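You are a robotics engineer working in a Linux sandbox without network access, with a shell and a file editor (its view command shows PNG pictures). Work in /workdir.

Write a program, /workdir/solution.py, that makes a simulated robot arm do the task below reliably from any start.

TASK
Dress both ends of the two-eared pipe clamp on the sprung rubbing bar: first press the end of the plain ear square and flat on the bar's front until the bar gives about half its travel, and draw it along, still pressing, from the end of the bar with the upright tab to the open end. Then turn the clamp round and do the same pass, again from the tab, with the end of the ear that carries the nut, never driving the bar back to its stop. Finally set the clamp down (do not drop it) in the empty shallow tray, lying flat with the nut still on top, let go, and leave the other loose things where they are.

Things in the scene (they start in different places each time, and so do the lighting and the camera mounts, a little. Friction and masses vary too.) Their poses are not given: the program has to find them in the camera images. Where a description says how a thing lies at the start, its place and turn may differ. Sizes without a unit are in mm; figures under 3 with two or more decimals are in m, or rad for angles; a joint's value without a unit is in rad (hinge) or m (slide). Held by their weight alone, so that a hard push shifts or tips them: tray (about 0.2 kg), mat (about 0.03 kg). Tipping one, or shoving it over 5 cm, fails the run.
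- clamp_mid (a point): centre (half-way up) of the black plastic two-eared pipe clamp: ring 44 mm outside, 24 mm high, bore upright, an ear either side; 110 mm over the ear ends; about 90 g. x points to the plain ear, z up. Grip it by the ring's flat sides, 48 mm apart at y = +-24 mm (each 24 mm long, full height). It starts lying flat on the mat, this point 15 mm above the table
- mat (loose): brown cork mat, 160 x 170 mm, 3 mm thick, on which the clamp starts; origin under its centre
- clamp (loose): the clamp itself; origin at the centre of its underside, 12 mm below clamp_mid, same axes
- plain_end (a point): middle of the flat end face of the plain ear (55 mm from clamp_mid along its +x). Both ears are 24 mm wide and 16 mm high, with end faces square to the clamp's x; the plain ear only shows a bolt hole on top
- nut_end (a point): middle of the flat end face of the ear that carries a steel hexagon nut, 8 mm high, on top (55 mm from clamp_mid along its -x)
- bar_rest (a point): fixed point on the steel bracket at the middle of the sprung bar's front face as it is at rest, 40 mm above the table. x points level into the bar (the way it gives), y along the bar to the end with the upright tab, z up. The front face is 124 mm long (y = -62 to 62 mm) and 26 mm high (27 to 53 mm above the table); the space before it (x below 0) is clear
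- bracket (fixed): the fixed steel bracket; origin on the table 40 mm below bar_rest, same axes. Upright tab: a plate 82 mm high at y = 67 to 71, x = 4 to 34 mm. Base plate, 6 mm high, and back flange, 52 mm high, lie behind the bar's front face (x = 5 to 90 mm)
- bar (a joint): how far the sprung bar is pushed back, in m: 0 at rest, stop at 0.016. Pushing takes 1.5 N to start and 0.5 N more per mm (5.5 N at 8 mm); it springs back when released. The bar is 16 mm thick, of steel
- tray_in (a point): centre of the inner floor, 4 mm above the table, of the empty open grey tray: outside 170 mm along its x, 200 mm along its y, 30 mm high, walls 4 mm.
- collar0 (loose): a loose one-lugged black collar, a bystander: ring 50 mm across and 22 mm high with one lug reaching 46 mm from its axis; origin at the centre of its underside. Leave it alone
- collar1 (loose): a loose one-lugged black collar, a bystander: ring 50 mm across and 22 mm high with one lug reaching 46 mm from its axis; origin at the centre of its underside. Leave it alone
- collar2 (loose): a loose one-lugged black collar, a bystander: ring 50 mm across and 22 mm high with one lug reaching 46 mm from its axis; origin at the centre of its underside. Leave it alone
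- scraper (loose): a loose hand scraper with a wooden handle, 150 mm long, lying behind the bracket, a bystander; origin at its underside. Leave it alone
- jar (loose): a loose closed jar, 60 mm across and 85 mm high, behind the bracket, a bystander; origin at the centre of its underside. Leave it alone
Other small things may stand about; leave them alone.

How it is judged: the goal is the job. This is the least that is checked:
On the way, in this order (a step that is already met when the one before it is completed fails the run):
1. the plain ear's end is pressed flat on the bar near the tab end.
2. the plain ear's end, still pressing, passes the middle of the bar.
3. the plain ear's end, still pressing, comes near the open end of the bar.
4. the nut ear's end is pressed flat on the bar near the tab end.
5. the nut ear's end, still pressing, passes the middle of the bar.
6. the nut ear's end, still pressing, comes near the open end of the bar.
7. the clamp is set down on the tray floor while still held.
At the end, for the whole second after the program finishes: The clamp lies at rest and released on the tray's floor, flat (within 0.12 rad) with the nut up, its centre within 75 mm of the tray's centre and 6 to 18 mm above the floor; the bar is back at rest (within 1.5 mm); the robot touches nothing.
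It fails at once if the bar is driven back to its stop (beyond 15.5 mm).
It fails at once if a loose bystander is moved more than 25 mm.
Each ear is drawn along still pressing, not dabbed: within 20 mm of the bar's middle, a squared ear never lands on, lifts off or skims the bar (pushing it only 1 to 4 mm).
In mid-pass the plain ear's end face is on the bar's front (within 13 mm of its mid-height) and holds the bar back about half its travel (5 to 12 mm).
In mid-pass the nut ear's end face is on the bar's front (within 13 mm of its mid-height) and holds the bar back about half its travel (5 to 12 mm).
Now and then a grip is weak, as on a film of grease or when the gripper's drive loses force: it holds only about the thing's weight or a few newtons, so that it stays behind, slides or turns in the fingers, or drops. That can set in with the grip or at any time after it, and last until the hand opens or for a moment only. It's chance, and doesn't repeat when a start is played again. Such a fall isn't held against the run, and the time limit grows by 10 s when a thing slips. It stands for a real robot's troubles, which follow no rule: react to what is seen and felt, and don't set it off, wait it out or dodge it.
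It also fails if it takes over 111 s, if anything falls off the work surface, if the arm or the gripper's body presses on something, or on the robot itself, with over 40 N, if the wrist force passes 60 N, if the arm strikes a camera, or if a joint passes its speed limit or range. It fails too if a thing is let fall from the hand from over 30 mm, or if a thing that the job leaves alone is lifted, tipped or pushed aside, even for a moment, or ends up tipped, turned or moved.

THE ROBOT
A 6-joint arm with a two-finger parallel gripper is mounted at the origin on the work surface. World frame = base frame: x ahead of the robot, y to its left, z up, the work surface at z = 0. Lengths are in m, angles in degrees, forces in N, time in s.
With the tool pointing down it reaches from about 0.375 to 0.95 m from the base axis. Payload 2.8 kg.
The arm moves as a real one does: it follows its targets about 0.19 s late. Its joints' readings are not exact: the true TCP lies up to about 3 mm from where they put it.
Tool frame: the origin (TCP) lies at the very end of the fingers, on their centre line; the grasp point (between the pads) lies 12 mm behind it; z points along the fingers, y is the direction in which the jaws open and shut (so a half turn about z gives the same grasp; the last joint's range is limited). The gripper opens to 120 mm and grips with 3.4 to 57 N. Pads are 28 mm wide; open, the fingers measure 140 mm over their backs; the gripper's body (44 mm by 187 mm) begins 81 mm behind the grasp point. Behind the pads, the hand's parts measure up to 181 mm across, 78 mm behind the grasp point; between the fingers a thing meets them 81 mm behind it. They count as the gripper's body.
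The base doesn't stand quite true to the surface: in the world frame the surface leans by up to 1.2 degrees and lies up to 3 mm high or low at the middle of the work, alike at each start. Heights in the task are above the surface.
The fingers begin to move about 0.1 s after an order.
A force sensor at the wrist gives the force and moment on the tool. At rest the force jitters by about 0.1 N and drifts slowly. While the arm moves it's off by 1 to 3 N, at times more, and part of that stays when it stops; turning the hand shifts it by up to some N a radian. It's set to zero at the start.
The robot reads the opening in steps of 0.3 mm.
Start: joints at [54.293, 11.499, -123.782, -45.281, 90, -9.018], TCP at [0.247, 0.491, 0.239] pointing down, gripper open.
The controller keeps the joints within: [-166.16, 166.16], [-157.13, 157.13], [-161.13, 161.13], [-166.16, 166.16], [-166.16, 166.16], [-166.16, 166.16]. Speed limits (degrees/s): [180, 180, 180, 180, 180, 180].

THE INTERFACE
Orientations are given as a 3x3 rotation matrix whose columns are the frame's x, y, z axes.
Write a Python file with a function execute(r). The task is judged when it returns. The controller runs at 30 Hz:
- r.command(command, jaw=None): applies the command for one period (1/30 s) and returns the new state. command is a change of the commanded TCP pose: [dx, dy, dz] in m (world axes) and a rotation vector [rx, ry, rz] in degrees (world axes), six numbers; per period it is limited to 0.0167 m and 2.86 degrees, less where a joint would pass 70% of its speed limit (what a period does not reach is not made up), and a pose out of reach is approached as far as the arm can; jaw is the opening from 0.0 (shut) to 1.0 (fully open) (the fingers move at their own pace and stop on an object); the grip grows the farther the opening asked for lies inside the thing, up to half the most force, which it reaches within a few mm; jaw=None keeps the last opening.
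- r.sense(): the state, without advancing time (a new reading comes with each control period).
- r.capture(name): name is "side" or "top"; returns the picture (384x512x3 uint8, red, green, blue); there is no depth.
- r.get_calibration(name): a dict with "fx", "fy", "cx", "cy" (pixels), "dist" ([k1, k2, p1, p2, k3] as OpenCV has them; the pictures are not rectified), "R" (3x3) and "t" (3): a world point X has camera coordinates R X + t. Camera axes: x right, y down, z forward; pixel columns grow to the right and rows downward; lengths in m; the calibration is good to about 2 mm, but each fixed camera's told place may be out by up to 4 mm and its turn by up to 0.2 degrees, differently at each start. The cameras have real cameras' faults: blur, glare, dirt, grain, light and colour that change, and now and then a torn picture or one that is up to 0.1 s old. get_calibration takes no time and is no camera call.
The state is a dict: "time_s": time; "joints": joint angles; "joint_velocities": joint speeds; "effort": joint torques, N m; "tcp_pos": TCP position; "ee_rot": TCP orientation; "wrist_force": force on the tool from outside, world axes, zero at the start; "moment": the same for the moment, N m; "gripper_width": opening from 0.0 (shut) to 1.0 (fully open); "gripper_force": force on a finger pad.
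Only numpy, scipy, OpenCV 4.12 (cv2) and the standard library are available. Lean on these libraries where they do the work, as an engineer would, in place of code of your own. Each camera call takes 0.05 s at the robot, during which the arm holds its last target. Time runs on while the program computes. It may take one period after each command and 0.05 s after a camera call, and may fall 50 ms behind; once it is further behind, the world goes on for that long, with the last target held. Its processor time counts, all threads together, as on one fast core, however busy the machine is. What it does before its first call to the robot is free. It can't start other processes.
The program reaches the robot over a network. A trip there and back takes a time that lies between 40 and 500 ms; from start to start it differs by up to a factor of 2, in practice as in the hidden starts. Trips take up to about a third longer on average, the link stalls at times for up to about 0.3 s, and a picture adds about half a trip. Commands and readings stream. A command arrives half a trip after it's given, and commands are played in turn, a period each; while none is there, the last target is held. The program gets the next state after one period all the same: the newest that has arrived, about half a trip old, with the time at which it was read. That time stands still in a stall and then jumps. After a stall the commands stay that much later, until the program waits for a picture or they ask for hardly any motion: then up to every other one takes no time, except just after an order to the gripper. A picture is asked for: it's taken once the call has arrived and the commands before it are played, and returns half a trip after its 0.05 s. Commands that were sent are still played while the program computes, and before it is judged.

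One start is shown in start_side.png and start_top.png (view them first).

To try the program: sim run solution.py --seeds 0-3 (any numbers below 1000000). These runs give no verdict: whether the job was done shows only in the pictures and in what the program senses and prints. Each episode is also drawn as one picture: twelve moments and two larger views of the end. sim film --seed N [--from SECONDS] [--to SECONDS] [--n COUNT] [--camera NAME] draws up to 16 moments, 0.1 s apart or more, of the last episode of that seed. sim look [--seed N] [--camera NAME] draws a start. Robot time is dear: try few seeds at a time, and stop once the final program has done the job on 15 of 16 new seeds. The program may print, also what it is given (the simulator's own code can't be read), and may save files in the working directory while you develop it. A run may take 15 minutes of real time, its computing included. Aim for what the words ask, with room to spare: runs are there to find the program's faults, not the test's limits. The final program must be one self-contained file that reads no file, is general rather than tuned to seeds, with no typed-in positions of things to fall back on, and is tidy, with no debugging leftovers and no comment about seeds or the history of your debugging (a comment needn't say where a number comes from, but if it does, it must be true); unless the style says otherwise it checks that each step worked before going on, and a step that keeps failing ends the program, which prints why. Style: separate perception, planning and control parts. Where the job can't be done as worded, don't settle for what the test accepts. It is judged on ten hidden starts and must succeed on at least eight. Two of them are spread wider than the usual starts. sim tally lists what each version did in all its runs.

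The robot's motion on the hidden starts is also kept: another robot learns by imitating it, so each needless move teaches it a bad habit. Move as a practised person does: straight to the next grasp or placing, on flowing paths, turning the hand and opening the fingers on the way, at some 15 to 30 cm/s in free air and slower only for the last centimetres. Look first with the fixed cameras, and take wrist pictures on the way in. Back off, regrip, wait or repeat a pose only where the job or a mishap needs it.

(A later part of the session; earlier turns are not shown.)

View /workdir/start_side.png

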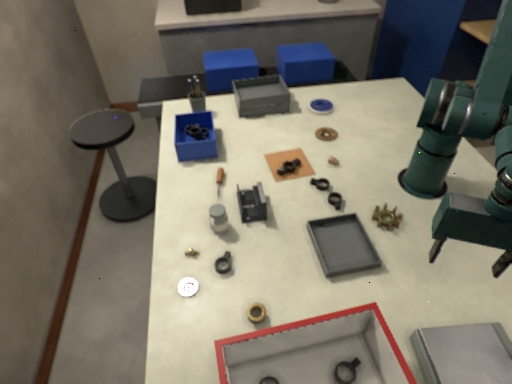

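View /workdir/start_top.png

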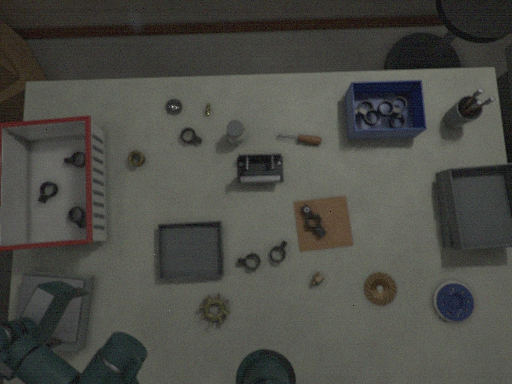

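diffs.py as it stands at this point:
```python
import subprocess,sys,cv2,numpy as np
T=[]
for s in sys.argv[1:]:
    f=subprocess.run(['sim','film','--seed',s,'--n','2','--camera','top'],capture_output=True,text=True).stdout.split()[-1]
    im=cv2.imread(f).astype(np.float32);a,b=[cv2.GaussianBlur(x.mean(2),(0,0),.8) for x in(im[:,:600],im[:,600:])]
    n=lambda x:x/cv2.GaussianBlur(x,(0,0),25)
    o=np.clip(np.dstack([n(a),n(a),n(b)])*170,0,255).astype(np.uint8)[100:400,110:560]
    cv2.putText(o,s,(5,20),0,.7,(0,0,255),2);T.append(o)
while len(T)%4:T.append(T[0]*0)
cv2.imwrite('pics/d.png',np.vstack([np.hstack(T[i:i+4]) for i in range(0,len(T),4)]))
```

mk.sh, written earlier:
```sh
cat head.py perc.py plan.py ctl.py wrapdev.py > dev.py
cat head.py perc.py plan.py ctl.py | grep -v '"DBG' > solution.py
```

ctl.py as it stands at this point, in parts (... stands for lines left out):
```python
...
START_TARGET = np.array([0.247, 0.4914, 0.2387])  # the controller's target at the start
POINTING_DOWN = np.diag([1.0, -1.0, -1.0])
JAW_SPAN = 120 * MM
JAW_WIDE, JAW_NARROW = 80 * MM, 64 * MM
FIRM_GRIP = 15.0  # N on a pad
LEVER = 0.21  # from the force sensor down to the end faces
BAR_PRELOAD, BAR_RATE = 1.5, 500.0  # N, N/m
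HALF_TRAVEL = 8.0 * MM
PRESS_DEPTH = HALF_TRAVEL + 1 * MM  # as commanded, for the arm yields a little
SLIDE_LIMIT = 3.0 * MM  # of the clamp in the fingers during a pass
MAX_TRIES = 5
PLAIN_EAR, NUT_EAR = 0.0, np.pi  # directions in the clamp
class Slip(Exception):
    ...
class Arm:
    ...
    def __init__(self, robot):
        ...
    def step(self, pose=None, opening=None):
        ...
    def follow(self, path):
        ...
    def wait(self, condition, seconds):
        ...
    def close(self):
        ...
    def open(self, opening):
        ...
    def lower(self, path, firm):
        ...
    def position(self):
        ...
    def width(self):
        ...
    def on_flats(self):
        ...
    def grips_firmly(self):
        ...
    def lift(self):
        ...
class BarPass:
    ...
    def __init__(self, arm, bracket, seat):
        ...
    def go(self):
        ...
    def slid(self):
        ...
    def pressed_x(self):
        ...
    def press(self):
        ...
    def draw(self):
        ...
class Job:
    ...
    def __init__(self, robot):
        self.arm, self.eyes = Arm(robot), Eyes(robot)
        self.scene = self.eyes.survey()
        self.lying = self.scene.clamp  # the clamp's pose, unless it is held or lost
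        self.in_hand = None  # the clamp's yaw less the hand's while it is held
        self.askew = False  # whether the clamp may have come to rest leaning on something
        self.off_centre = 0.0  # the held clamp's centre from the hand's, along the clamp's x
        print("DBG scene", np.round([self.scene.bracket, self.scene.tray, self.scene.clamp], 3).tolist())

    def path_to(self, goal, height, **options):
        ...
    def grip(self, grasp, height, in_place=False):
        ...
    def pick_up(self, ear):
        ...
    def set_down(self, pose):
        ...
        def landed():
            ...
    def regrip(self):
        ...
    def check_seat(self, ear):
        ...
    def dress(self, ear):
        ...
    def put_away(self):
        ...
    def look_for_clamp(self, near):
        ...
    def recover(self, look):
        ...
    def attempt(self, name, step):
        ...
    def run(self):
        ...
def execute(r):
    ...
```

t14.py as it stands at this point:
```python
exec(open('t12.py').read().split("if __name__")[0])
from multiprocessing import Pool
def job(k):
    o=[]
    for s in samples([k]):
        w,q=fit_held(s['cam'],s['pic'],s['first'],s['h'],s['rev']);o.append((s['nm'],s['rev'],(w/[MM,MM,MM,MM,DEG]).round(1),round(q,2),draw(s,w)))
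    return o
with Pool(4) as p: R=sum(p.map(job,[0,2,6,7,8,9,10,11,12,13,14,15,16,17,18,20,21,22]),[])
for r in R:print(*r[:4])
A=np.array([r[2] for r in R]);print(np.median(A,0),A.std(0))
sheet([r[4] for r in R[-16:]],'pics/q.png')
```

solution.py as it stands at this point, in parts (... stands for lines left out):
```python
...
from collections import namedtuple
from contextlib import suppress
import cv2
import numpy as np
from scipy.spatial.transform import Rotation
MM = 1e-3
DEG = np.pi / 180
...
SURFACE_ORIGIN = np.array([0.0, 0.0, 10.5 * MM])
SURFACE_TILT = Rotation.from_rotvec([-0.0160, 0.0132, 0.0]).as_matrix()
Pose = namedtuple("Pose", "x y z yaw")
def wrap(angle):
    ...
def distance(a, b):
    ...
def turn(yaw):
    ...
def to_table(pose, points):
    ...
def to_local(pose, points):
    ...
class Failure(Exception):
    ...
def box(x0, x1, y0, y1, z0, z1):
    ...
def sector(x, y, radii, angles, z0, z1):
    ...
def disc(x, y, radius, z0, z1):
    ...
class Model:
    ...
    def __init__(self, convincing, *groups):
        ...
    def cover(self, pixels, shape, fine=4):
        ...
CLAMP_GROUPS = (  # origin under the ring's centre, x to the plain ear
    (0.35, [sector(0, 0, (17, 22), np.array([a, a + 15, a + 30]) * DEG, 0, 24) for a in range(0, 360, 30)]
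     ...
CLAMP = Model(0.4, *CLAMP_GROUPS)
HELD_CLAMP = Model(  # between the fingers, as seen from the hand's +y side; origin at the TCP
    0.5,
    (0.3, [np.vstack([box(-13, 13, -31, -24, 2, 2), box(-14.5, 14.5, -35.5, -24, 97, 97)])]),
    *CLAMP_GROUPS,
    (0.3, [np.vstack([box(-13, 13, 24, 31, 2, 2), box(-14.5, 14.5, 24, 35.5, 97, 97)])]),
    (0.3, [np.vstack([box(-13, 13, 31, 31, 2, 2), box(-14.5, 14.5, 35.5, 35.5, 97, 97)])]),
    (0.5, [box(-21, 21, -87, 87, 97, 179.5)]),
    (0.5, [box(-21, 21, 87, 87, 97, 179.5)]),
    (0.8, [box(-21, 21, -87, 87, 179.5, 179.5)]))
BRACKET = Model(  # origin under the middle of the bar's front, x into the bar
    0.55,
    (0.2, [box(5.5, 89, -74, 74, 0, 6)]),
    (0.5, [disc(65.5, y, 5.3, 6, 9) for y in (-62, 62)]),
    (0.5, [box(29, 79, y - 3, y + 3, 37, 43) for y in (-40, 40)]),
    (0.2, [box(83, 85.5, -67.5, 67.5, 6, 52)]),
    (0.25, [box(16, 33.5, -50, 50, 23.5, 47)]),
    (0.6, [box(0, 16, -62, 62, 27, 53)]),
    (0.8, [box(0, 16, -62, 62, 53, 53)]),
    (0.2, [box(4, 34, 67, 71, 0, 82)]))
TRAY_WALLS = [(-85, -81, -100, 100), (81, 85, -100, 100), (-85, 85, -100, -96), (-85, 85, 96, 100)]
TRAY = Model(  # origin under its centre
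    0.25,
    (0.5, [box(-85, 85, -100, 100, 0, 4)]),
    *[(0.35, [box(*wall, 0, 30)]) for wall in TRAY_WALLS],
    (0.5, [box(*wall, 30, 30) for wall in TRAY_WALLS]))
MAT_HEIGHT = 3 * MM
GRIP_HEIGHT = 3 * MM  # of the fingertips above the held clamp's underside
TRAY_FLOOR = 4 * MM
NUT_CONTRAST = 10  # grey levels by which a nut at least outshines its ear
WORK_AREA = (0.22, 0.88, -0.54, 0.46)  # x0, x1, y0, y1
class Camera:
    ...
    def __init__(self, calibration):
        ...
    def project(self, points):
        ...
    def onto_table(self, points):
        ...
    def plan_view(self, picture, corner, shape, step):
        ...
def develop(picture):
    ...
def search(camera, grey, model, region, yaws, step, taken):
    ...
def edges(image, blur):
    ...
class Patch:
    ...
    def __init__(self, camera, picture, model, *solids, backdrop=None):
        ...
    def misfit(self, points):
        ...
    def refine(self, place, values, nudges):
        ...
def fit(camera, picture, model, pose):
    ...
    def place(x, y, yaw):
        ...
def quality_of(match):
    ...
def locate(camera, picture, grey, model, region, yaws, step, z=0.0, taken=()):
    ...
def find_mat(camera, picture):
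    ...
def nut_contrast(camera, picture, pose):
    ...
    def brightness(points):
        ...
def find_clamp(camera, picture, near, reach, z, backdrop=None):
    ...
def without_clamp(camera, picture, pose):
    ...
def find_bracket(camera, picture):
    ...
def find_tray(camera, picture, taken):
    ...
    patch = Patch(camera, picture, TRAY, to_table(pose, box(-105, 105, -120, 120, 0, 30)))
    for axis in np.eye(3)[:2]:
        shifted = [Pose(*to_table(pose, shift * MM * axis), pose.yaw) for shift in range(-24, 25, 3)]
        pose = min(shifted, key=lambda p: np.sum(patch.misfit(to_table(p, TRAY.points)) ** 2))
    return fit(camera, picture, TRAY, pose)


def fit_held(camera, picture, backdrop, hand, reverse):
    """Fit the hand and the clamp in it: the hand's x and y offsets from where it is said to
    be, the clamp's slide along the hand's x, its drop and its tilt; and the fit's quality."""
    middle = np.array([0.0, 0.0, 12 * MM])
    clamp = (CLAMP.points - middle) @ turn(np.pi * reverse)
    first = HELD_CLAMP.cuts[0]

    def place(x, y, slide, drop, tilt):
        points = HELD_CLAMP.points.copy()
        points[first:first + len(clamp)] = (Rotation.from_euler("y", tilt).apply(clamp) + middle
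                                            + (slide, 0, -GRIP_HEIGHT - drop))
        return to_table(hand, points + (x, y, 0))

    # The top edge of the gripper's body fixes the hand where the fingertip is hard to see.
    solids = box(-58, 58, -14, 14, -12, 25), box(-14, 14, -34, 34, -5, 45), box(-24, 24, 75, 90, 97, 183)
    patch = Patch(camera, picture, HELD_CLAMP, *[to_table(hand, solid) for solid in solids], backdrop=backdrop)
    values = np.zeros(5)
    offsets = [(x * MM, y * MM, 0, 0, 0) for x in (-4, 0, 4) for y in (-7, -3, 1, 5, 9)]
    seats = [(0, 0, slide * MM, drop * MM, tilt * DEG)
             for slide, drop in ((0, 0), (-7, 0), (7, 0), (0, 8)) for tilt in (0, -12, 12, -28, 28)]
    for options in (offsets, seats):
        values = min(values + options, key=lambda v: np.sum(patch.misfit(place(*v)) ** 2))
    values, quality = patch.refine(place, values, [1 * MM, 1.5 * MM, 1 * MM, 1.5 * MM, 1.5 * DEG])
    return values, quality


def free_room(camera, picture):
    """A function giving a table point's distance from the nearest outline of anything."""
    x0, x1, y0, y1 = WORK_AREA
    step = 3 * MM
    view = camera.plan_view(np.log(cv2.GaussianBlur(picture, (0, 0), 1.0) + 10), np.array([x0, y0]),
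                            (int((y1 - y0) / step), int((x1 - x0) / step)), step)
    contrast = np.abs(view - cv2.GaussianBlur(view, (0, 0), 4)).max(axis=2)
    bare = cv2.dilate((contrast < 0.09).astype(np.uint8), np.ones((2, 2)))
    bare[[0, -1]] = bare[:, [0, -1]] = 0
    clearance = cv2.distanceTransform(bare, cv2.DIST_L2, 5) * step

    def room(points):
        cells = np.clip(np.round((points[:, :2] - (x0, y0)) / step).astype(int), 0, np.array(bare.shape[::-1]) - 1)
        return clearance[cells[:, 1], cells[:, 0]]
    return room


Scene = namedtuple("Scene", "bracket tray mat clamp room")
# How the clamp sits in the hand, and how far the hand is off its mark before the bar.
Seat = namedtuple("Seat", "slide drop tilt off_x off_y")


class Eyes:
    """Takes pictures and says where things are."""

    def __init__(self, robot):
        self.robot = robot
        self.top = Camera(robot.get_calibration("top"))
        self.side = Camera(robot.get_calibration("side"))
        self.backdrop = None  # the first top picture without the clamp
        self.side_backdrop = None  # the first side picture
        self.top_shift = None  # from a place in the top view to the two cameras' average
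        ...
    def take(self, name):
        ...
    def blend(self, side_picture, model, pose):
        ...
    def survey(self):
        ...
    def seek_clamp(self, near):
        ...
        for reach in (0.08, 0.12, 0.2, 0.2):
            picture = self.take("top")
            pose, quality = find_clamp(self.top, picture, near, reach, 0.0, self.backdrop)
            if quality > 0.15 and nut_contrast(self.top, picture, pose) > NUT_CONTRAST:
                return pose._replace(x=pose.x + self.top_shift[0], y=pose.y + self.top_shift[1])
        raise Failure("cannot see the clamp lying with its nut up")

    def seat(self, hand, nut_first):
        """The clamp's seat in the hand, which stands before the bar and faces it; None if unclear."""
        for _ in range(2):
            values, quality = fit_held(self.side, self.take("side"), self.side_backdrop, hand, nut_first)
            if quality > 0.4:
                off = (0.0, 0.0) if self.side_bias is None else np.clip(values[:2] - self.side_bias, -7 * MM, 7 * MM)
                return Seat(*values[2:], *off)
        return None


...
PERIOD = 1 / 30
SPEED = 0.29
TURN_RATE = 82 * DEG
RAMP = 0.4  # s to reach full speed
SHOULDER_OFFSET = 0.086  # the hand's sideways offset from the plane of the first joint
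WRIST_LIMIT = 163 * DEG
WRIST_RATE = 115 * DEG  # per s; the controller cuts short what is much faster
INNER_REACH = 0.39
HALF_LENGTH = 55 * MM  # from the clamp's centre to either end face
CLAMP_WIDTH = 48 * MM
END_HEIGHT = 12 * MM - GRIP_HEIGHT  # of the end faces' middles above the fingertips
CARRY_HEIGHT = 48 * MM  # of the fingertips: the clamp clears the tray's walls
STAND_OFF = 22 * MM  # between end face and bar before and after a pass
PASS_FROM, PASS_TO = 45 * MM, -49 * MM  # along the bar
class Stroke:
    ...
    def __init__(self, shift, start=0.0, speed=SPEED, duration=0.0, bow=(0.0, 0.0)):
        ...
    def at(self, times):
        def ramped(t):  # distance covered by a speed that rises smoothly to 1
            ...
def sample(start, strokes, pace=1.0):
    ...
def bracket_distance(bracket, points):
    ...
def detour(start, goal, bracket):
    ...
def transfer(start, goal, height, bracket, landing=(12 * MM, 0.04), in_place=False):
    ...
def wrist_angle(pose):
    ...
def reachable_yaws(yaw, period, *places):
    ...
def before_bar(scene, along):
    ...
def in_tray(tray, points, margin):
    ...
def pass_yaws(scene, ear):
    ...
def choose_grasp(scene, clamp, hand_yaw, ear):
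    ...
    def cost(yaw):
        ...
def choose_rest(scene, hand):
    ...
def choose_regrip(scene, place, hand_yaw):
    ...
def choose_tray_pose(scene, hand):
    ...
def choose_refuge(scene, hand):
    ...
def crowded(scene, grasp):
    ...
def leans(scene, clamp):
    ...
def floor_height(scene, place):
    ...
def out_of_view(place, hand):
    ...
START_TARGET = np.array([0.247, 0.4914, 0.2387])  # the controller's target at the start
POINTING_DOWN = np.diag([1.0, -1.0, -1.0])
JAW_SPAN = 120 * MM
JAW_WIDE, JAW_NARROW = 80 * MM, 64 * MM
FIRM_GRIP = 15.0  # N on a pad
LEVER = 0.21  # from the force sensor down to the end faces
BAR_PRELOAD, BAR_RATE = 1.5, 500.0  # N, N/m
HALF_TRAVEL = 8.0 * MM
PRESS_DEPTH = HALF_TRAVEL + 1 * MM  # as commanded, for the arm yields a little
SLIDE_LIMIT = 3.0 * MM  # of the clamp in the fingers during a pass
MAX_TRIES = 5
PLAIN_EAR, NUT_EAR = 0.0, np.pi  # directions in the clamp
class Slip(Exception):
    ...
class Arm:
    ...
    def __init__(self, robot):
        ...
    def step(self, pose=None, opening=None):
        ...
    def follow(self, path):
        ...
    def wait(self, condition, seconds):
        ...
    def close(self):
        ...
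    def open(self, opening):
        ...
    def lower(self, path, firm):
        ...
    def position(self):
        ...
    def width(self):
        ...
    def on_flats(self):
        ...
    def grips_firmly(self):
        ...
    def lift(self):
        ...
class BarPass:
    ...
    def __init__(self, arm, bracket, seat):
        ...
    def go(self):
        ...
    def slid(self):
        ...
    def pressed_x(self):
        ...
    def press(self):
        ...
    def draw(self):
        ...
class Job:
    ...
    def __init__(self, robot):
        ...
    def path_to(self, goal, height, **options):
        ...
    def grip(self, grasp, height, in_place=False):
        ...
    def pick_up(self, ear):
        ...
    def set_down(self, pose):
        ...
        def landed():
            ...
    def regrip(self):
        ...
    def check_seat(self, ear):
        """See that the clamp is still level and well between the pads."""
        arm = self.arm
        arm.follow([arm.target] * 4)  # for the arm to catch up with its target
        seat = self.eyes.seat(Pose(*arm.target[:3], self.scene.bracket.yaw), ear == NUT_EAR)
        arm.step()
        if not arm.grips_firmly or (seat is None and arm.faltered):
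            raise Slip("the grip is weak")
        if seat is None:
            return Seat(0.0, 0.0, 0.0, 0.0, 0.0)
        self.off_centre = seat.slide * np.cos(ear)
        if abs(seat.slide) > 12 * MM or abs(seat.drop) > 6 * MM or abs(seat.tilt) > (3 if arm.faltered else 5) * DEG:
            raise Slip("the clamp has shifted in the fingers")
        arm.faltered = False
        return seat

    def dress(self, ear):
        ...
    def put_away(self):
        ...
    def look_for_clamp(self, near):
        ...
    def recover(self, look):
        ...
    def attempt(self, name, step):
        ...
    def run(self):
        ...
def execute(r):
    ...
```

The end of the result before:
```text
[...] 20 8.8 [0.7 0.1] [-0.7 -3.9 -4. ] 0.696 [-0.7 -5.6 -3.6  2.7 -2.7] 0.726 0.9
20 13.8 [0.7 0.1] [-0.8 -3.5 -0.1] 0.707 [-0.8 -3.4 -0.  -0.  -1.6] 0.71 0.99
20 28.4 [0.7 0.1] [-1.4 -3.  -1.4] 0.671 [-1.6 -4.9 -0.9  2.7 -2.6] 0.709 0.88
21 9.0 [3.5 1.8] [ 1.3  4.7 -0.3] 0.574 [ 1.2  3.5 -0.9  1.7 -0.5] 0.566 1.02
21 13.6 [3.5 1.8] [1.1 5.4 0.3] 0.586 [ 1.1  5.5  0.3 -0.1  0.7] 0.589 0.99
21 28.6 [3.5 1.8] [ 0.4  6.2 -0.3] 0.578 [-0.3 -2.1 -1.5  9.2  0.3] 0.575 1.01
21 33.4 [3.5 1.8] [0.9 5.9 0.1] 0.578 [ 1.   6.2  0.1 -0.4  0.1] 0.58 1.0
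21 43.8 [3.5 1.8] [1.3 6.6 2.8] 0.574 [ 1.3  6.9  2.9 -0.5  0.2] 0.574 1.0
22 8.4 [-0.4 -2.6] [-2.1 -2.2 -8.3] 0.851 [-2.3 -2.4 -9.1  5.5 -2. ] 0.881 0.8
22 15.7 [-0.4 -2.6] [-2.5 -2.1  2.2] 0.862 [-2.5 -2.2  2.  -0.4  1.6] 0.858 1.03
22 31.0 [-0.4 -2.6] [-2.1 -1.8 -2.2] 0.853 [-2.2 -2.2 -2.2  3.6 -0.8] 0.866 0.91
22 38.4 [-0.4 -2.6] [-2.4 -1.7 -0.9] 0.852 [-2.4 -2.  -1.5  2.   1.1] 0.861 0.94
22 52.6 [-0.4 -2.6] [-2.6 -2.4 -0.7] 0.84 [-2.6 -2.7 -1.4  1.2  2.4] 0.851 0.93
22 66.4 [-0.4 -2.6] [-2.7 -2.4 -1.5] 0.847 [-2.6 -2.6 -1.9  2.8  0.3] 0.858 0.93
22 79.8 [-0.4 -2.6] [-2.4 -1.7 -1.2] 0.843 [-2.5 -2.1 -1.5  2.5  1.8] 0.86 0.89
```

```bash
cd /workdir && python3 - <<'E'
s=open('perc.py').read()
a=s.index("def fit_held"); b=s.index("def free_room")
s=s[:a]+'''def fit_held(camera, picture, backdrop, hand, reverse, doubt):
    """Fit the hand and the clamp in it: the hand's x and y offsets from where it is said to
    be, the clamp's slide along the hand's x, its drop and its tilt; and the fit's quality.
    Drop and tilt are believed only if they take away more than the share `doubt` of the misfit."""
    middle = np.array([0.0, 0.0, 12 * MM])
    clamp = (CLAMP.points - middle) @ turn(np.pi * reverse)
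    first = HELD_CLAMP.cuts[0]

    def place(x, y, slide, drop=0.0, tilt=0.0):
        points = HELD_CLAMP.points.copy()
        points[first:first + len(clamp)] = (Rotation.from_euler("y", tilt).apply(clamp) + middle
                                            + (slide, 0, -GRIP_HEIGHT - drop))
        return to_table(hand, points + (x, y, 0))

    def likeliest(options):
        return min(options, key=lambda values: np.sum(patch.misfit(place(*values)) ** 2))

    # The top edge of the gripper's body fixes the hand where the fingertip is hard to see.
    solids = box(-58, 58, -14, 14, -12, 25), box(-14, 14, -34, 34, -5, 45), box(-24, 24, 75, 90, 97, 183)
    patch = Patch(camera, picture, HELD_CLAMP, *[to_table(hand, solid) for solid in solids], backdrop=backdrop)
    nudges = [1 * MM, 1.5 * MM, 1 * MM, 1.5 * MM, 1.5 * DEG]

    level = likeliest(np.array([(x, y, 0) for x in (-4, 0, 4) for y in (-7, -3, 1, 5, 9)]) * MM)
    level = likeliest(level + [(0, 0, slide * MM) for slide in (-7, 0, 7)])
    level, level_quality = patch.refine(place, level, nudges[:3])
    free = likeliest([(*level, drop * MM, tilt * DEG) for drop in (0, 8) for tilt in (0, -12, 12, -28, 28)])
    free, quality = patch.refine(place, free, nudges)
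    print("DBG held", (free / [MM, MM, MM, MM, DEG]).round(1), round(quality, 2), round((1 - quality) / (1 - level_quality), 2))
    if quality - level_quality > doubt * (1 - level_quality):
        return free, quality
    return np.r_[level, 0.0, 0.0], level_quality


'''+s[b:]
s=s.replace("def seat(self, hand, nut_first):","def seat(self, hand, nut_first, slip_likely):")
s=s.replace('''fit_held(self.side, self.take("side"), self.side_backdrop, hand, nut_first)''','''fit_held(self.side, self.take("side"), self.side_backdrop, hand, nut_first,
                                       doubt=0.03 if slip_likely else 0.13)''')
open('perc.py','w').write(s)
s=open('ctl.py').read()
s=s.replace("ear == NUT_EAR)","ear == NUT_EAR, arm.faltered)")
s=s.replace('''        if abs(seat.slide) > 12 * MM or abs(seat.drop) > 6 * MM or abs(seat.tilt) > (3 if arm.faltered else 5) * DEG:
            raise Slip("the clamp has shifted in the fingers")
        arm.faltered = False
''','''        refused, self.refused_seat = self.refused_seat, None
        if abs(seat.slide) > 12 * MM or abs(seat.drop) > 6 * MM or abs(seat.tilt) > (3 if arm.faltered else 5) * DEG:
            # If a fresh, firm grip looks just like the refused one, it is the view that misleads.
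            if arm.faltered or refused is None or not alike(seat, refused):
                self.refused_seat = seat
                raise Slip("the clamp has shifted in the fingers")
            seat, self.off_centre = seat._replace(slide=0.0, drop=0.0, tilt=0.0), 0.0
        arm.faltered = False
''')
s=s.replace('''        print("DBG scene"''','''        self.refused_seat = None  # what was seen in the hand, if the last look found fault with it
        print("DBG scene"''')
open('ctl.py','w').write(s)
s=open('perc.py').read()
s=s.replace('''off_x off_y")

''','''off_x off_y")


def alike(seat, other):
    return np.allclose(seat[:3], other[:3], rtol=0, atol=np.array([3 * MM, 2 * MM, 3 * DEG]))

''',1)
open('perc.py','w').write(s)
E
sh mk.sh; grep -c DBG solution.py; awk 'length>120' solution.py
sed -i "s/s\['h'\],s\['rev'\])/s['h'],s['rev'],.13)/" t14.py; python3 t14.py | awk '{print}' | grep -v ' 0\.  *0\. *\]'
python3 - <<'E'
exec(open('/workdir/solution.py').read())
import pickle
D=pickle.load(open('/workdir/logs/022.pkl','rb'))
for l in D['L'][::4]:
    if 4.8<l['time_s']<8.7: print(round(l['time_s'],2),(l['tcp_pos']*1e3).round(0),l['wrist_force'].round(1),l['moment'].round(2),round(l['gripper_width']*120,1),round(l['gripper_force'],1))
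# synthetic: cost of the fit
E
```

```text
0
2 14.5 False [-2.5  0.2 -9.6  6.5 -4.1] 0.71
22 8.4 False [-2.3 -2.4 -9.1  5.5 -2. ] 0.88
4.87 [ 477. -287.   22.] [1.2 0.8 0.3] [ 0.02 -0.02  0.  ] 80.0 0.0
4.99 [ 477. -287.   18.] [0.5 0.1 0.3] [ 0.02 -0.02  0.  ] 80.0 0.0
5.13 [ 477. -287.   15.] [0.2 0.3 0.5] [ 0.02 -0.02  0.01] 80.0 0.0
5.28 [ 478. -287.   15.] [ 0.1 -0.   0.2] [ 0.02 -0.02  0.01] 58.1 0.0
5.4 [ 478. -288.   15.] [-0.3  0.9  1.8] [ 0.11  0.11 -0.  ] 47.8 28.5
5.53 [ 478. -287.   15.] [-0.7  0.8  3.2] [ 0.2  0.2 -0. ] 47.8 28.5
5.67 [ 478. -288.   15.] [-0.8  1.   3.7] [ 0.22  0.24 -0.01] 47.8 28.5
5.81 [ 477. -287.   15.] [ 0.1 -1.1 -2.1] [ 0.04 -0.01  0.01] 47.8 28.5
5.93 [ 480. -289.   29.] [ 0.3 -1.1 -0.6] [-0.01 -0.04  0.01] 47.8 28.5
6.06 [ 481. -290.   45.] [-1.3 -1.5 -1.4] [ 0.02 -0.03 -0.  ] 47.8 28.5
6.2 [ 477. -286.   55.] [-0.3 -1.8  0.4] [-0.14 -0.    0.  ] 47.8 28.5
6.34 [ 470. -263.   54.] [ 0.5 -1.4 -1.7] [-0.04  0.    0.01] 47.8 28.5
6.46 [ 465. -236.   54.] [-0.4  1.9 -1.4] [-0.   -0.03  0.01] 47.8 28.5
6.61 [ 458. -194.   54.] [ 0.9 -0.6 -0.7] [ 0.03 -0.03  0.01] 47.8 28.5
6.74 [ 453. -157.   53.] [-0.4  1.4 -1.1] [ 0.03 -0.02  0.  ] 47.8 28.5
6.87 [ 450. -121.   53.] [ 0.9  3.7 -2. ] [ 0.03 -0.03  0.01] 47.8 28.5
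7.0 [447. -83.  53.] [ 0.1 -1.1  0.3] [ 0.03 -0.03  0.  ] 47.8 28.5
7.14 [446. -42.  53.] [ 1.2 -1.3 -0.5] [ 0.02 -0.03  0.01] 47.8 28.5
7.26 [446.  -9.  53.] [-1.4 -0.1  2.6] [ 0.03 -0.03 -0.  ] 47.8 28.5
7.41 [445.  34.  53.] [-0.3  0.3  0. ] [0.04 0.05 0.  ] 47.8 28.5
7.54 [447.  67.  53.] [ 0.3 -2.3 -0.9] [ 0.07 -0.02  0.  ] 47.8 28.5
7.67 [449.  94.  53.] [ 2.4  0.4 -2.2] [ 0.01 -0.03  0.01] 47.8 28.5
7.8 [453. 120.  53.] [ 1.6  1.8 -0.1] [ 0.09 -0.03  0.  ] 47.8 28.5
7.92 [454. 135.  52.] [-0.3  0.6 -0.9] [ 0.09 -0.03 -0.  ] 47.8 28.5
8.07 [453. 141.  45.] [ 0.1 -0.1 -0.6] [ 0.04 -0.03  0.  ] 47.8 28.5
8.63 [454. 144.  40.] [-0.   0.3 -0.5] [ 0.02 -0.03 -0.  ] 47.8 28.5
```

```bash
cd /workdir && sim run solution.py --seeds 313 | grep -v drawn; sim run solution.py --seeds 400-407 | grep -v drawn; sim tally | tail -1
```

```text
seed 313: ran (40.38 s, 0.44 s of it while the program computed)
  peaks (forces smoothed over 0.04 s; joint_speed as a share of its limit): {'wrist_N': 9.74, 'joint_speed': 0.6}
  printed:
    dressing the plain ear: the clamp has shifted in the fingers (at 8.4 s)
    Pass made with the bar held back 7.9 to 9.7 mm.
    Pass made with the bar held back 8.0 to 9.7 mm.
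    Both ears dressed; the clamp lies in the tray.
1 run
seed 400: ran (38.33 s, 0.72 s of it while the program computed)
  peaks (forces smoothed over 0.04 s; joint_speed as a share of its limit): {'wrist_N': 8.05, 'joint_speed': 0.63}
  printed:
    Pass made with the bar held back 9.0 to 11.0 mm.
    dressing the nut ear: the clamp gave way on the bar (at 23.1 s)
    Pass made with the bar held back 8.9 to 11.0 mm.
    Both ears dressed; the clamp lies in the tray.
seed 401: ran (37.48 s, 0.65 s of it while the program computed)
  peaks (forces smoothed over 0.04 s; joint_speed as a share of its limit): {'wrist_N': 6.8, 'joint_speed': 0.52}
  printed:
    dressing the plain ear: the clamp has slipped from the pads (at 4.8 s)
    Pass made with the bar held back 8.2 to 8.9 mm.
    Pass made with the bar held back 8.1 to 9.0 mm.
    Both ears dressed; the clamp lies in the tray.
seed 402: ran (31.85 s, 0.47 s of it while the program computed)
  peaks (forces smoothed over 0.04 s; joint_speed as a share of its limit): {'wrist_N': 6.61, 'joint_speed': 0.55}
  printed:
    Pass made with the bar held back 7.9 to 9.6 mm.
    Pass made with the bar held back 7.9 to 9.7 mm.
    Both ears dressed; the clamp lies in the tray.
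seed 403: ran (29.17 s, 0.42 s of it while the program computed)
  peaks (forces smoothed over 0.04 s; joint_speed as a share of its limit): {'wrist_N': 6.72, 'joint_speed': 0.49}
  printed:
    Pass made with the bar held back 7.2 to 9.4 mm.
    Pass made with the bar held back 7.6 to 9.7 mm.
    Both ears dressed; the clamp lies in the tray.
seed 404: ran (31.51 s, 0.58 s of it while the program computed)
  peaks (forces smoothed over 0.04 s; joint_speed as a share of its limit): {'wrist_N': 9.43, 'joint_speed': 0.62}
  printed:
    Pass made with the bar held back 8.4 to 11.0 mm.
    Pass made with the bar held back 8.3 to 11.1 mm.
    Both ears dressed; the clamp lies in the tray.
seed 405: ran (23.93 s, 0.61 s of it while the program computed)
  peaks (forces smoothed over 0.04 s; joint_speed as a share of its limit): {'wrist_N': 7.03, 'joint_speed': 0.46}
  printed:
    Pass made with the bar held back 8.5 to 8.9 mm.
    Pass made with the bar held back 8.6 to 9.0 mm.
    Both ears dressed; the clamp lies in the tray.
seed 406: ran (32.37 s, 0.54 s of it while the program computed)
  peaks (forces smoothed over 0.04 s; joint_speed as a share of its limit): {'wrist_N': 6.46, 'joint_speed': 0.53}
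  printed:
    Pass made with the bar held back 7.0 to 9.1 mm.
    Pass made with the bar held back 7.2 to 9.2 mm.
    Both ears dressed; the clamp lies in the tray.
seed 407: ran (29.92 s, 0.76 s of it while the program computed)
  peaks (forces smoothed over 0.04 s; joint_speed as a share of its limit): {'wrist_N': 6.92, 'joint_speed': 0.55}
  printed:
    Pass made with the bar held back 7.9 to 10.1 mm.
    Pass made with the bar held back 7.9 to 9.9 mm.
    Both ears dressed; the clamp lies in the tray.
8 run
version 18, solution.py as it stands: 9 runs, on seeds 313,400-407; peak wrist force 10 N, highest fall 0 mm, largest shift of a thing to be left alone 13 mm
```

```bash
cd /workdir && python3 diffs.py 313 $(seq 400 407)
```

View /workdir/pics/d.png

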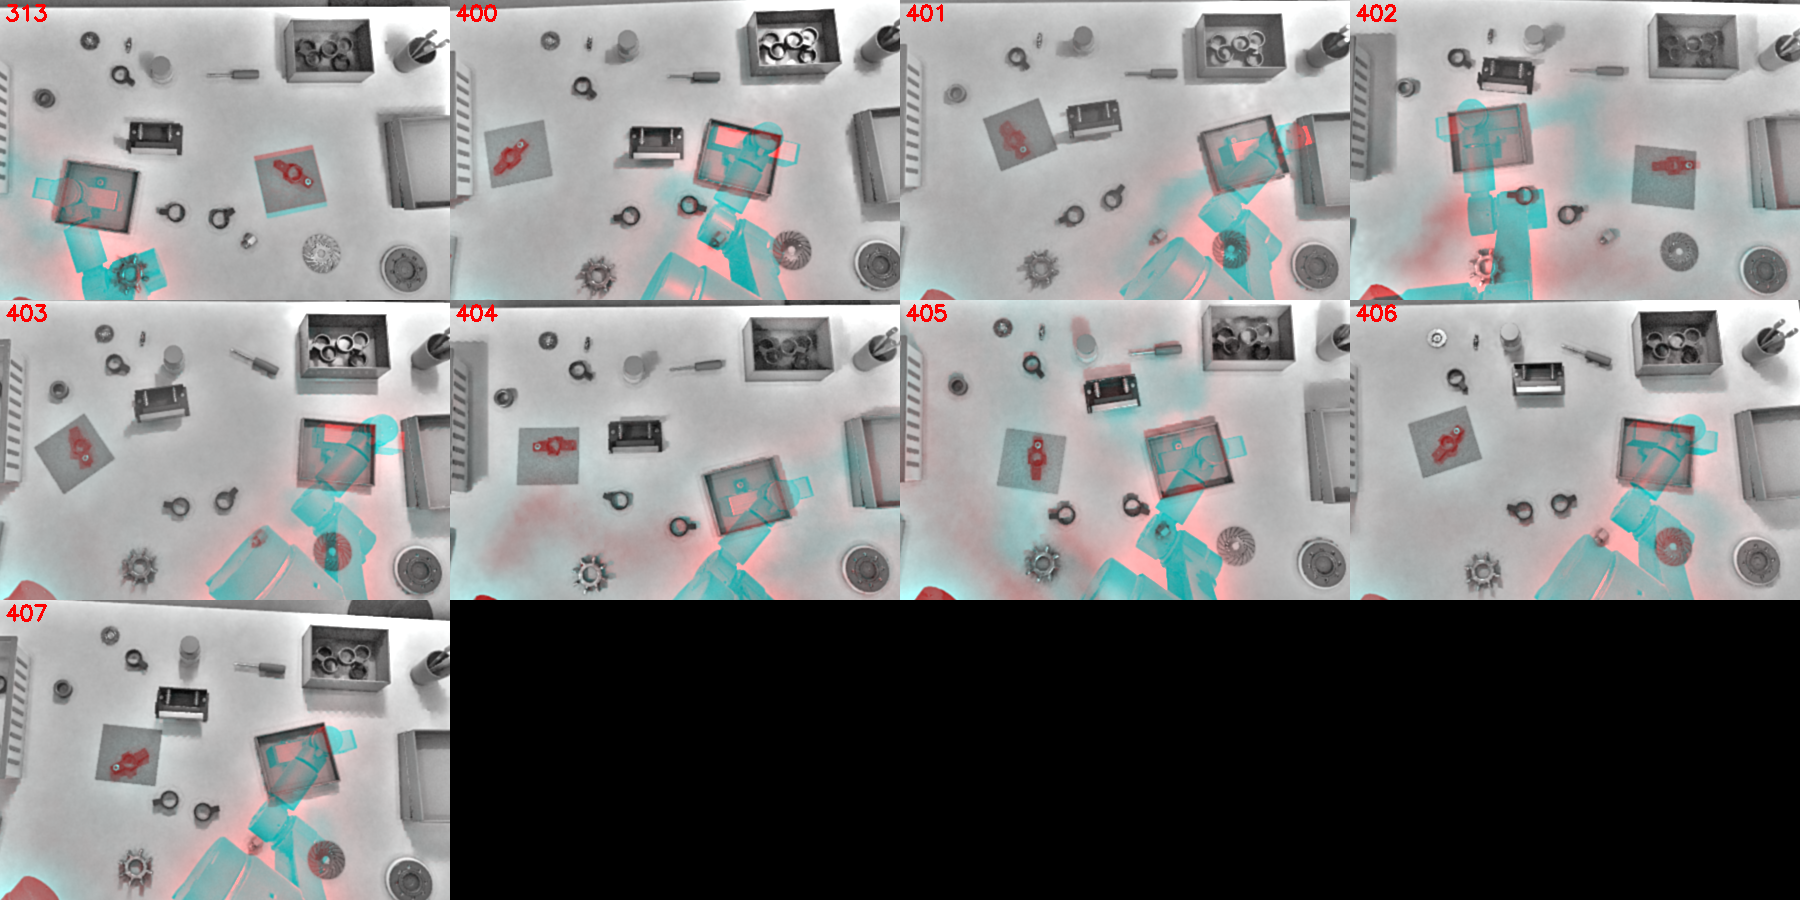

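```bash
cd /workdir && for a in "4.6 6.1" "10.3 13.6" "21.5 29"; do set -- $a; sim film --seed 313 --from $1 --to $2 --n 4 --camera side; done; python3 - <<'E'
import cv2,glob,os,numpy as np
F=sorted(glob.glob('/workdir/pics/part_*_313.png'),key=os.path.getmtime)[-3:]
for f in F: print(f,cv2.imread(f).shape)
exec(open('/workdir/solution.py').read())
import pickle
D=pickle.load(open('/workdir/logs/022.pkl','rb'))
T=lambda p:((p-SURFACE_ORIGIN)@SURFACE_TILT*1e3).round(1)
for l in D['L'][::3]:
    if 5<l['time_s']<6 or 10.6<l['time_s']<13.4 or 22.8<l['time_s']<24.6 or 27.2<l['time_s']<28.4: print(round(l['time_s'],2),T(l['tcp_pos']),T(l['cp']),l['wrist_force'].round(1),l['moment'].round(2),round(l['gripper_width']*120,1),round(l['gripper_force'],1))
top,side=Camera(D['cal']['top']),Camera(D['cal']['side']);a,b=develop(D['P'][0][1]),develop(D['P'][1][1])
c=find_clamp(top,a,find_mat(top,a),.07,.003);print(c,fit(side,b,CLAMP,c[0]))
E
```

```text
picture: /workdir/pics/part_30_313.png
picture: /workdir/pics/part_31_313.png
picture: /workdir/pics/part_32_313.png
/workdir/pics/part_30_313.png (900, 1200, 3)
/workdir/pics/part_31_313.png (900, 1200, 3)
/workdir/pics/part_32_313.png (900, 1200, 3)
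5.07 [ 477.4 -287.3    7.4] [ 477.4 -287.5    6. ] [ 0.3 -0.2  0.2] [ 0.02 -0.02  0.  ] 80.0 0.0
5.17 [ 477.5 -287.4    6.4] [ 477.4 -287.5    6. ] [0.8 0.1 0.4] [ 0.03 -0.03  0.02] 78.9 0.0
5.28 [ 477.5 -287.5    6.2] [ 477.4 -287.5    6. ] [ 0.1 -0.   0.2] [ 0.02 -0.02  0.01] 58.1 0.0
5.37 [ 477.6 -287.6    6.2] [ 477.4 -287.5    6.1] [-0.1  0.4  2. ] [0.11 0.07 0.01] 47.8 28.5
5.46 [ 477.6 -287.6    6.2] [ 477.4 -287.5    9.1] [-0.5  1.   2.6] [ 0.16  0.16 -0.  ] 47.8 28.5
5.58 [ 477.7 -287.6    6.2] [ 477.4 -287.5   19.1] [-0.7  0.8  3.6] [0.2  0.22 0.  ] 47.8 28.5
5.67 [ 477.7 -287.6    6.2] [ 477.4 -287.5   33.2] [-0.8  1.   3.7] [ 0.22  0.24 -0.01] 47.8 28.5
5.77 [ 477.7 -287.6    6.2] [ 477.4 -287.2   44. ] [ 0.5 -0.4  0.5] [-0.02 -0.08  0.01] 47.8 28.5
5.88 [ 478.1 -288.    11.9] [ 476.1 -282.    47.8] [-0.5 -1.  -2.4] [ 0.06 -0.02 -0.  ] 47.8 28.5
5.97 [ 479.9 -290.    24.7] [ 472.7 -267.1   48. ] [-0.3 -1.  -1.8] [ 0.02 -0.04  0.01] 47.8 28.5
10.69 [ 475.2 -268.1   49.1] [ 477.4 -287.5   18.2] [-0.3 -0.4 -0.8] [-0.08 -0.05  0.  ] 47.8 28.5
10.8 [ 477.2 -280.    42.4] [ 477.4 -287.5   15. ] [ 0.7 -2.5 -0.2] [-0.08 -0.07  0.  ] 47.8 28.5
10.89 [ 475.5 -282.1   31. ] [ 477.4 -287.5   13.2] [-0.6 -1.7 -0.6] [ 0.02 -0.01 -0.  ] 47.8 28.5
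11.0 [ 476.  -284.3   21.6] [ 477.4 -287.5   11.4] [ 0.3  1.  -0.8] [-0.01 -0.05  0.  ] 47.8 28.5
11.09 [ 476.4 -285.3   16.7] [ 477.4 -287.5    9.6] [ 0.5  0.4 -1.5] [ 0.02 -0.02  0.01] 47.8 28.5
11.19 [ 477.  -286.3   14.3] [ 477.4 -287.5    7.8] [ 0.6  0.  -0.4] [ 0.01 -0.03 -0.  ] 47.8 28.5
11.3 [ 477.4 -287.    12.3] [ 477.4 -287.5    6.4] [ 0.3  0.1 -0.9] [ 0.02 -0.02  0.01] 47.8 28.5
11.39 [ 477.5 -287.2   10.7] [ 477.4 -287.5    5.5] [-0.  -0.  -0.1] [ 0.02 -0.03 -0.01] 47.8 28.5
11.5 [ 477.5 -287.4    8.7] [ 477.4 -287.5    5.3] [-0.1  0.  -0.8] [ 0.02 -0.03  0.  ] 47.8 28.5
11.6 [ 478.3 -288.2    8.3] [ 477.4 -287.5    5.3] [-2.2  3.   9.8] [ 0.51  0.76 -0.07] 47.8 28.5
11.7 [ 478.9 -288.8    8.3] [ 477.4 -287.5    5.3] [-3.6  3.5 15. ] [ 0.76  1.19 -0.07] 47.8 28.5
11.79 [ 479.2 -289.     8.2] [ 477.4 -287.5    5.3] [-4.2  4.1 16.4] [ 0.84  1.29 -0.07] 47.8 28.5
11.9 [ 478.7 -288.4    6.5] [ 477.4 -287.5    5.3] [ 0.1 -0.4  0.6] [-0.05 -0.05  0.  ] 54.1 0.0
11.97 [ 478.5 -288.     5.9] [ 477.  -287.5    6. ] [ 0.2 -0.3  1.1] [ 0.04 -0.06  0.  ] 61.9 0.0
12.09 [ 478.2 -287.8    5.6] [ 470.6 -287.2    6. ] [ 0.3  0.1 -0.1] [ 0.04 -0.02  0.  ] 63.9 0.0
12.19 [ 478.3 -288.1    5.8] [ 468.8 -287.2    6. ] [ 0.  -0.4  0.4] [ 0.   -0.03  0.  ] 64.5 0.0
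12.29 [ 478.4 -288.3    6. ] [ 468.8 -287.2    6. ] [0.1 0.2 0.6] [ 0.03 -0.05  0.01] 77.1 0.0
12.39 [ 475.6 -289.2    5.3] [ 468.8 -287.2    6. ] [0.1 0.2 1.1] [-0.01 -0.05  0.01] 79.7 0.0
12.49 [ 470.7 -287.5    3.8] [ 468.8 -287.2    6. ] [-0.6 -0.3  1. ] [ 0.03  0.02 -0.  ] 79.4 0.0
12.59 [ 469.  -287.     3.5] [ 468.8 -287.2    6. ] [0.4 0.1 0.9] [ 0.02 -0.01  0.01] 60.2 0.0
12.68 [ 468.4 -286.9    3.5] [ 468.8 -287.2    6.1] [ 0.6 -0.3 -0.1] [-0.02 -0.02  0.  ] 47.8 28.5
12.8 [ 468.3 -286.7    4.2] [ 468.8 -287.2    9.1] [ 0.2 -0.1 -0.6] [ 0.01 -0.02 -0.  ] 47.8 28.5
12.89 [ 468.6 -287.     5. ] [ 468.8 -287.2   19.1] [ 0.3 -0.  -0.2] [ 0.02 -0.03 -0.  ] 47.8 28.5
12.99 [ 468.7 -287.1    5.5] [ 468.8 -287.2   33.2] [-0.1 -0.  -0.5] [ 0.02 -0.01  0.01] 47.8 28.5
13.09 [ 469.1 -287.6    7.9] [ 468.8 -286.9   44. ] [ 0.1  0.3 -1.6] [ 0.03 -0.01 -0.  ] 47.8 28.5
13.19 [ 469.5 -288.1   14.9] [ 468.1 -281.6   47.8] [-0.2 -0.3 -1. ] [ 0.01 -0.03  0.01] 47.8 28.5
13.3 [ 469.3 -288.2   26.9] [ 466.2 -266.5   48. ] [-1.   0.2 -1.1] [ 0.02 -0.02 -0.  ] 47.8 28.5
22.85 [ 477.5 -287.6    5.3] [ 477.4 -287.5    5.3] [-0.1  0.3 -0.6] [ 0.02 -0.02  0.01] 47.8 28.5
22.95 [ 477.5 -287.5    5.2] [ 477.4 -287.5    5.3] [-0.   0.5 -0.6] [ 0.02 -0.01  0.  ] 47.8 28.5
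23.04 [ 477.5 -287.6    5.2] [ 477.4 -287.5    5.3] [ 0.2  0.2 -0.3] [ 0.02 -0.02  0.01] 47.8 28.5
23.14 [ 477.5 -287.6    5.2] [ 477.4 -287.5    5. ] [ 0.2  0.5 -0.6] [ 0.02 -0.02  0.01] 47.8 28.5
23.24 [ 477.4 -287.6    5.1] [ 477.4 -287.5    4.6] [-0.1  0.3 -0.7] [ 0.02 -0.02 -0.  ] 47.8 28.5
23.35 [ 477.4 -287.5    5.1] [ 477.4 -287.5    4.1] [ 0.1  0.3 -0.7] [ 0.02 -0.02  0.  ] 47.8 28.5
23.45 [ 477.3 -287.5    4.9] [ 477.4 -287.5    3.7] [-0.2  0.4 -0.4] [ 0.02 -0.02 -0.  ] 47.8 28.5
23.55 [ 477.3 -287.4    4.5] [ 477.4 -287.5    3.2] [ 0.4  0.3 -0.6] [ 0.02 -0.03  0.  ] 47.8 28.5
23.64 [ 477.2 -287.3    4.1] [ 477.4 -287.5    2.8] [-0.5  0.5 -0.4] [ 0.02 -0.02  0.01] 47.8 28.5
23.75 [ 477.6 -287.7    3.8] [ 477.4 -287.5    2.3] [ 0.1  0.3 -0.2] [ 0.   -0.02 -0.  ] 47.8 28.5
23.84 [ 477.7 -287.8    3.6] [ 477.4 -287.5    1.9] [-0.7  0.6  1.1] [0.09 0.06 0.01] 47.8 28.5
23.95 [ 478.  -288.     3.5] [ 477.4 -287.5    1.7] [-0.6  1.   3.6] [0.19 0.15 0.02] 47.8 28.5
24.02 [ 478.3 -288.1    3.5] [ 477.4 -287.5    1.7] [-1.3  1.6  6.2] [0.28 0.24 0.02] 47.8 28.5
24.15 [ 478.7 -288.4    3.4] [ 477.4 -287.5    1.7] [-2.2  2.   8.9] [0.43 0.36 0.01] 47.8 28.5
24.25 [ 478.6 -288.3    2.7] [ 477.4 -287.5    1.7] [0.  0.1 0.1] [-0.03 -0.05  0.  ] 59.0 0.0
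24.34 [ 478.7 -288.3    2.7] [ 477.4 -287.5    2.2] [1.5 0.1 4.2] [-0.06 -0.17  0.01] 63.3 2.2
24.44 [ 478.8 -288.3    2.6] [ 477.4 -287.5    7.5] [2.1 0.6 4.8] [ 0.02 -0.2  -0.  ] 63.9 2.2
24.54 [ 478.9 -288.3    2.7] [ 477.4 -287.5   19.5] [2.3 0.4 5.2] [-0.   -0.29  0.  ] 64.5 2.4
27.24 [ 475.9 -289.4   17.8] [ 477.4 -290.6    6.3] [-0.5  0.  -1.2] [0.03 0.01 0.01] 80.0 0.0
27.34 [ 476.4 -289.9   12.8] [ 477.4 -290.6    6. ] [-0.1 -0.2  0.1] [ 0.01 -0.02  0.01] 80.0 0.0
27.43 [ 476.9 -290.3    9.8] [ 477.4 -290.6    6. ] [ 0.7 -0.   0.9] [ 0.02 -0.01  0.02] 80.0 0.0
27.54 [ 477.1 -290.4    7.3] [ 477.4 -290.6    6. ] [0.9 0.7 0.6] [ 0.02 -0.01  0.01] 80.0 0.0
27.64 [ 477.3 -290.6    6.4] [ 477.4 -290.6    6. ] [0.8 0.1 0.4] [ 0.01 -0.02  0.02] 80.0 0.0
27.74 [ 477.4 -290.7    6.1] [ 477.4 -290.6    6. ] [-0.   2.1  2. ] [ 0.29  0.37 -0.  ] 68.5 1.5
27.84 [ 477.5 -290.5    6. ] [ 477.4 -290.6    6. ] [ 1.4  0.8 -0.4] [ 0.11 -0.13  0.01] 47.8 28.5
27.94 [ 477.4 -290.6    6. ] [ 477.4 -290.6    7.4] [0.5 0.2 0.8] [ 0.02 -0.02  0.01] 47.8 28.5
28.04 [ 477.4 -290.6    6. ] [ 477.4 -290.6   15. ] [-0.1  0.5  1.3] [0.09 0.06 0.01] 47.8 28.5
28.15 [ 477.4 -290.6    5.9] [ 477.4 -290.6   28.5] [-0.1  0.4  1.8] [0.1  0.08 0.  ] 47.8 28.5
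28.23 [ 477.4 -290.6    5.9] [ 477.4 -290.5   41.1] [0.1 0.7 1.9] [0.11 0.07 0.01] 47.8 28.5
28.33 [ 476.9 -290.5    7.5] [ 476.8 -287.7   47.2] [-0.4  0.8 -1.4] [0.07 0.09 0.  ] 47.8 28.5
(Pose(x=np.float64(0.47706531181409373), y=np.float64(-0.28684442634128826), z=0.003, yaw=np.float64(0.9854433220378072)), np.float64(0.6282238632975952)) (Pose(x=np.float64(0.4778214151511288), y=np.float64(-0.28853318300633274), z=0.003, yaw=np.float64(1.017614846178783)), np.float64(0.5512667515384699))
```

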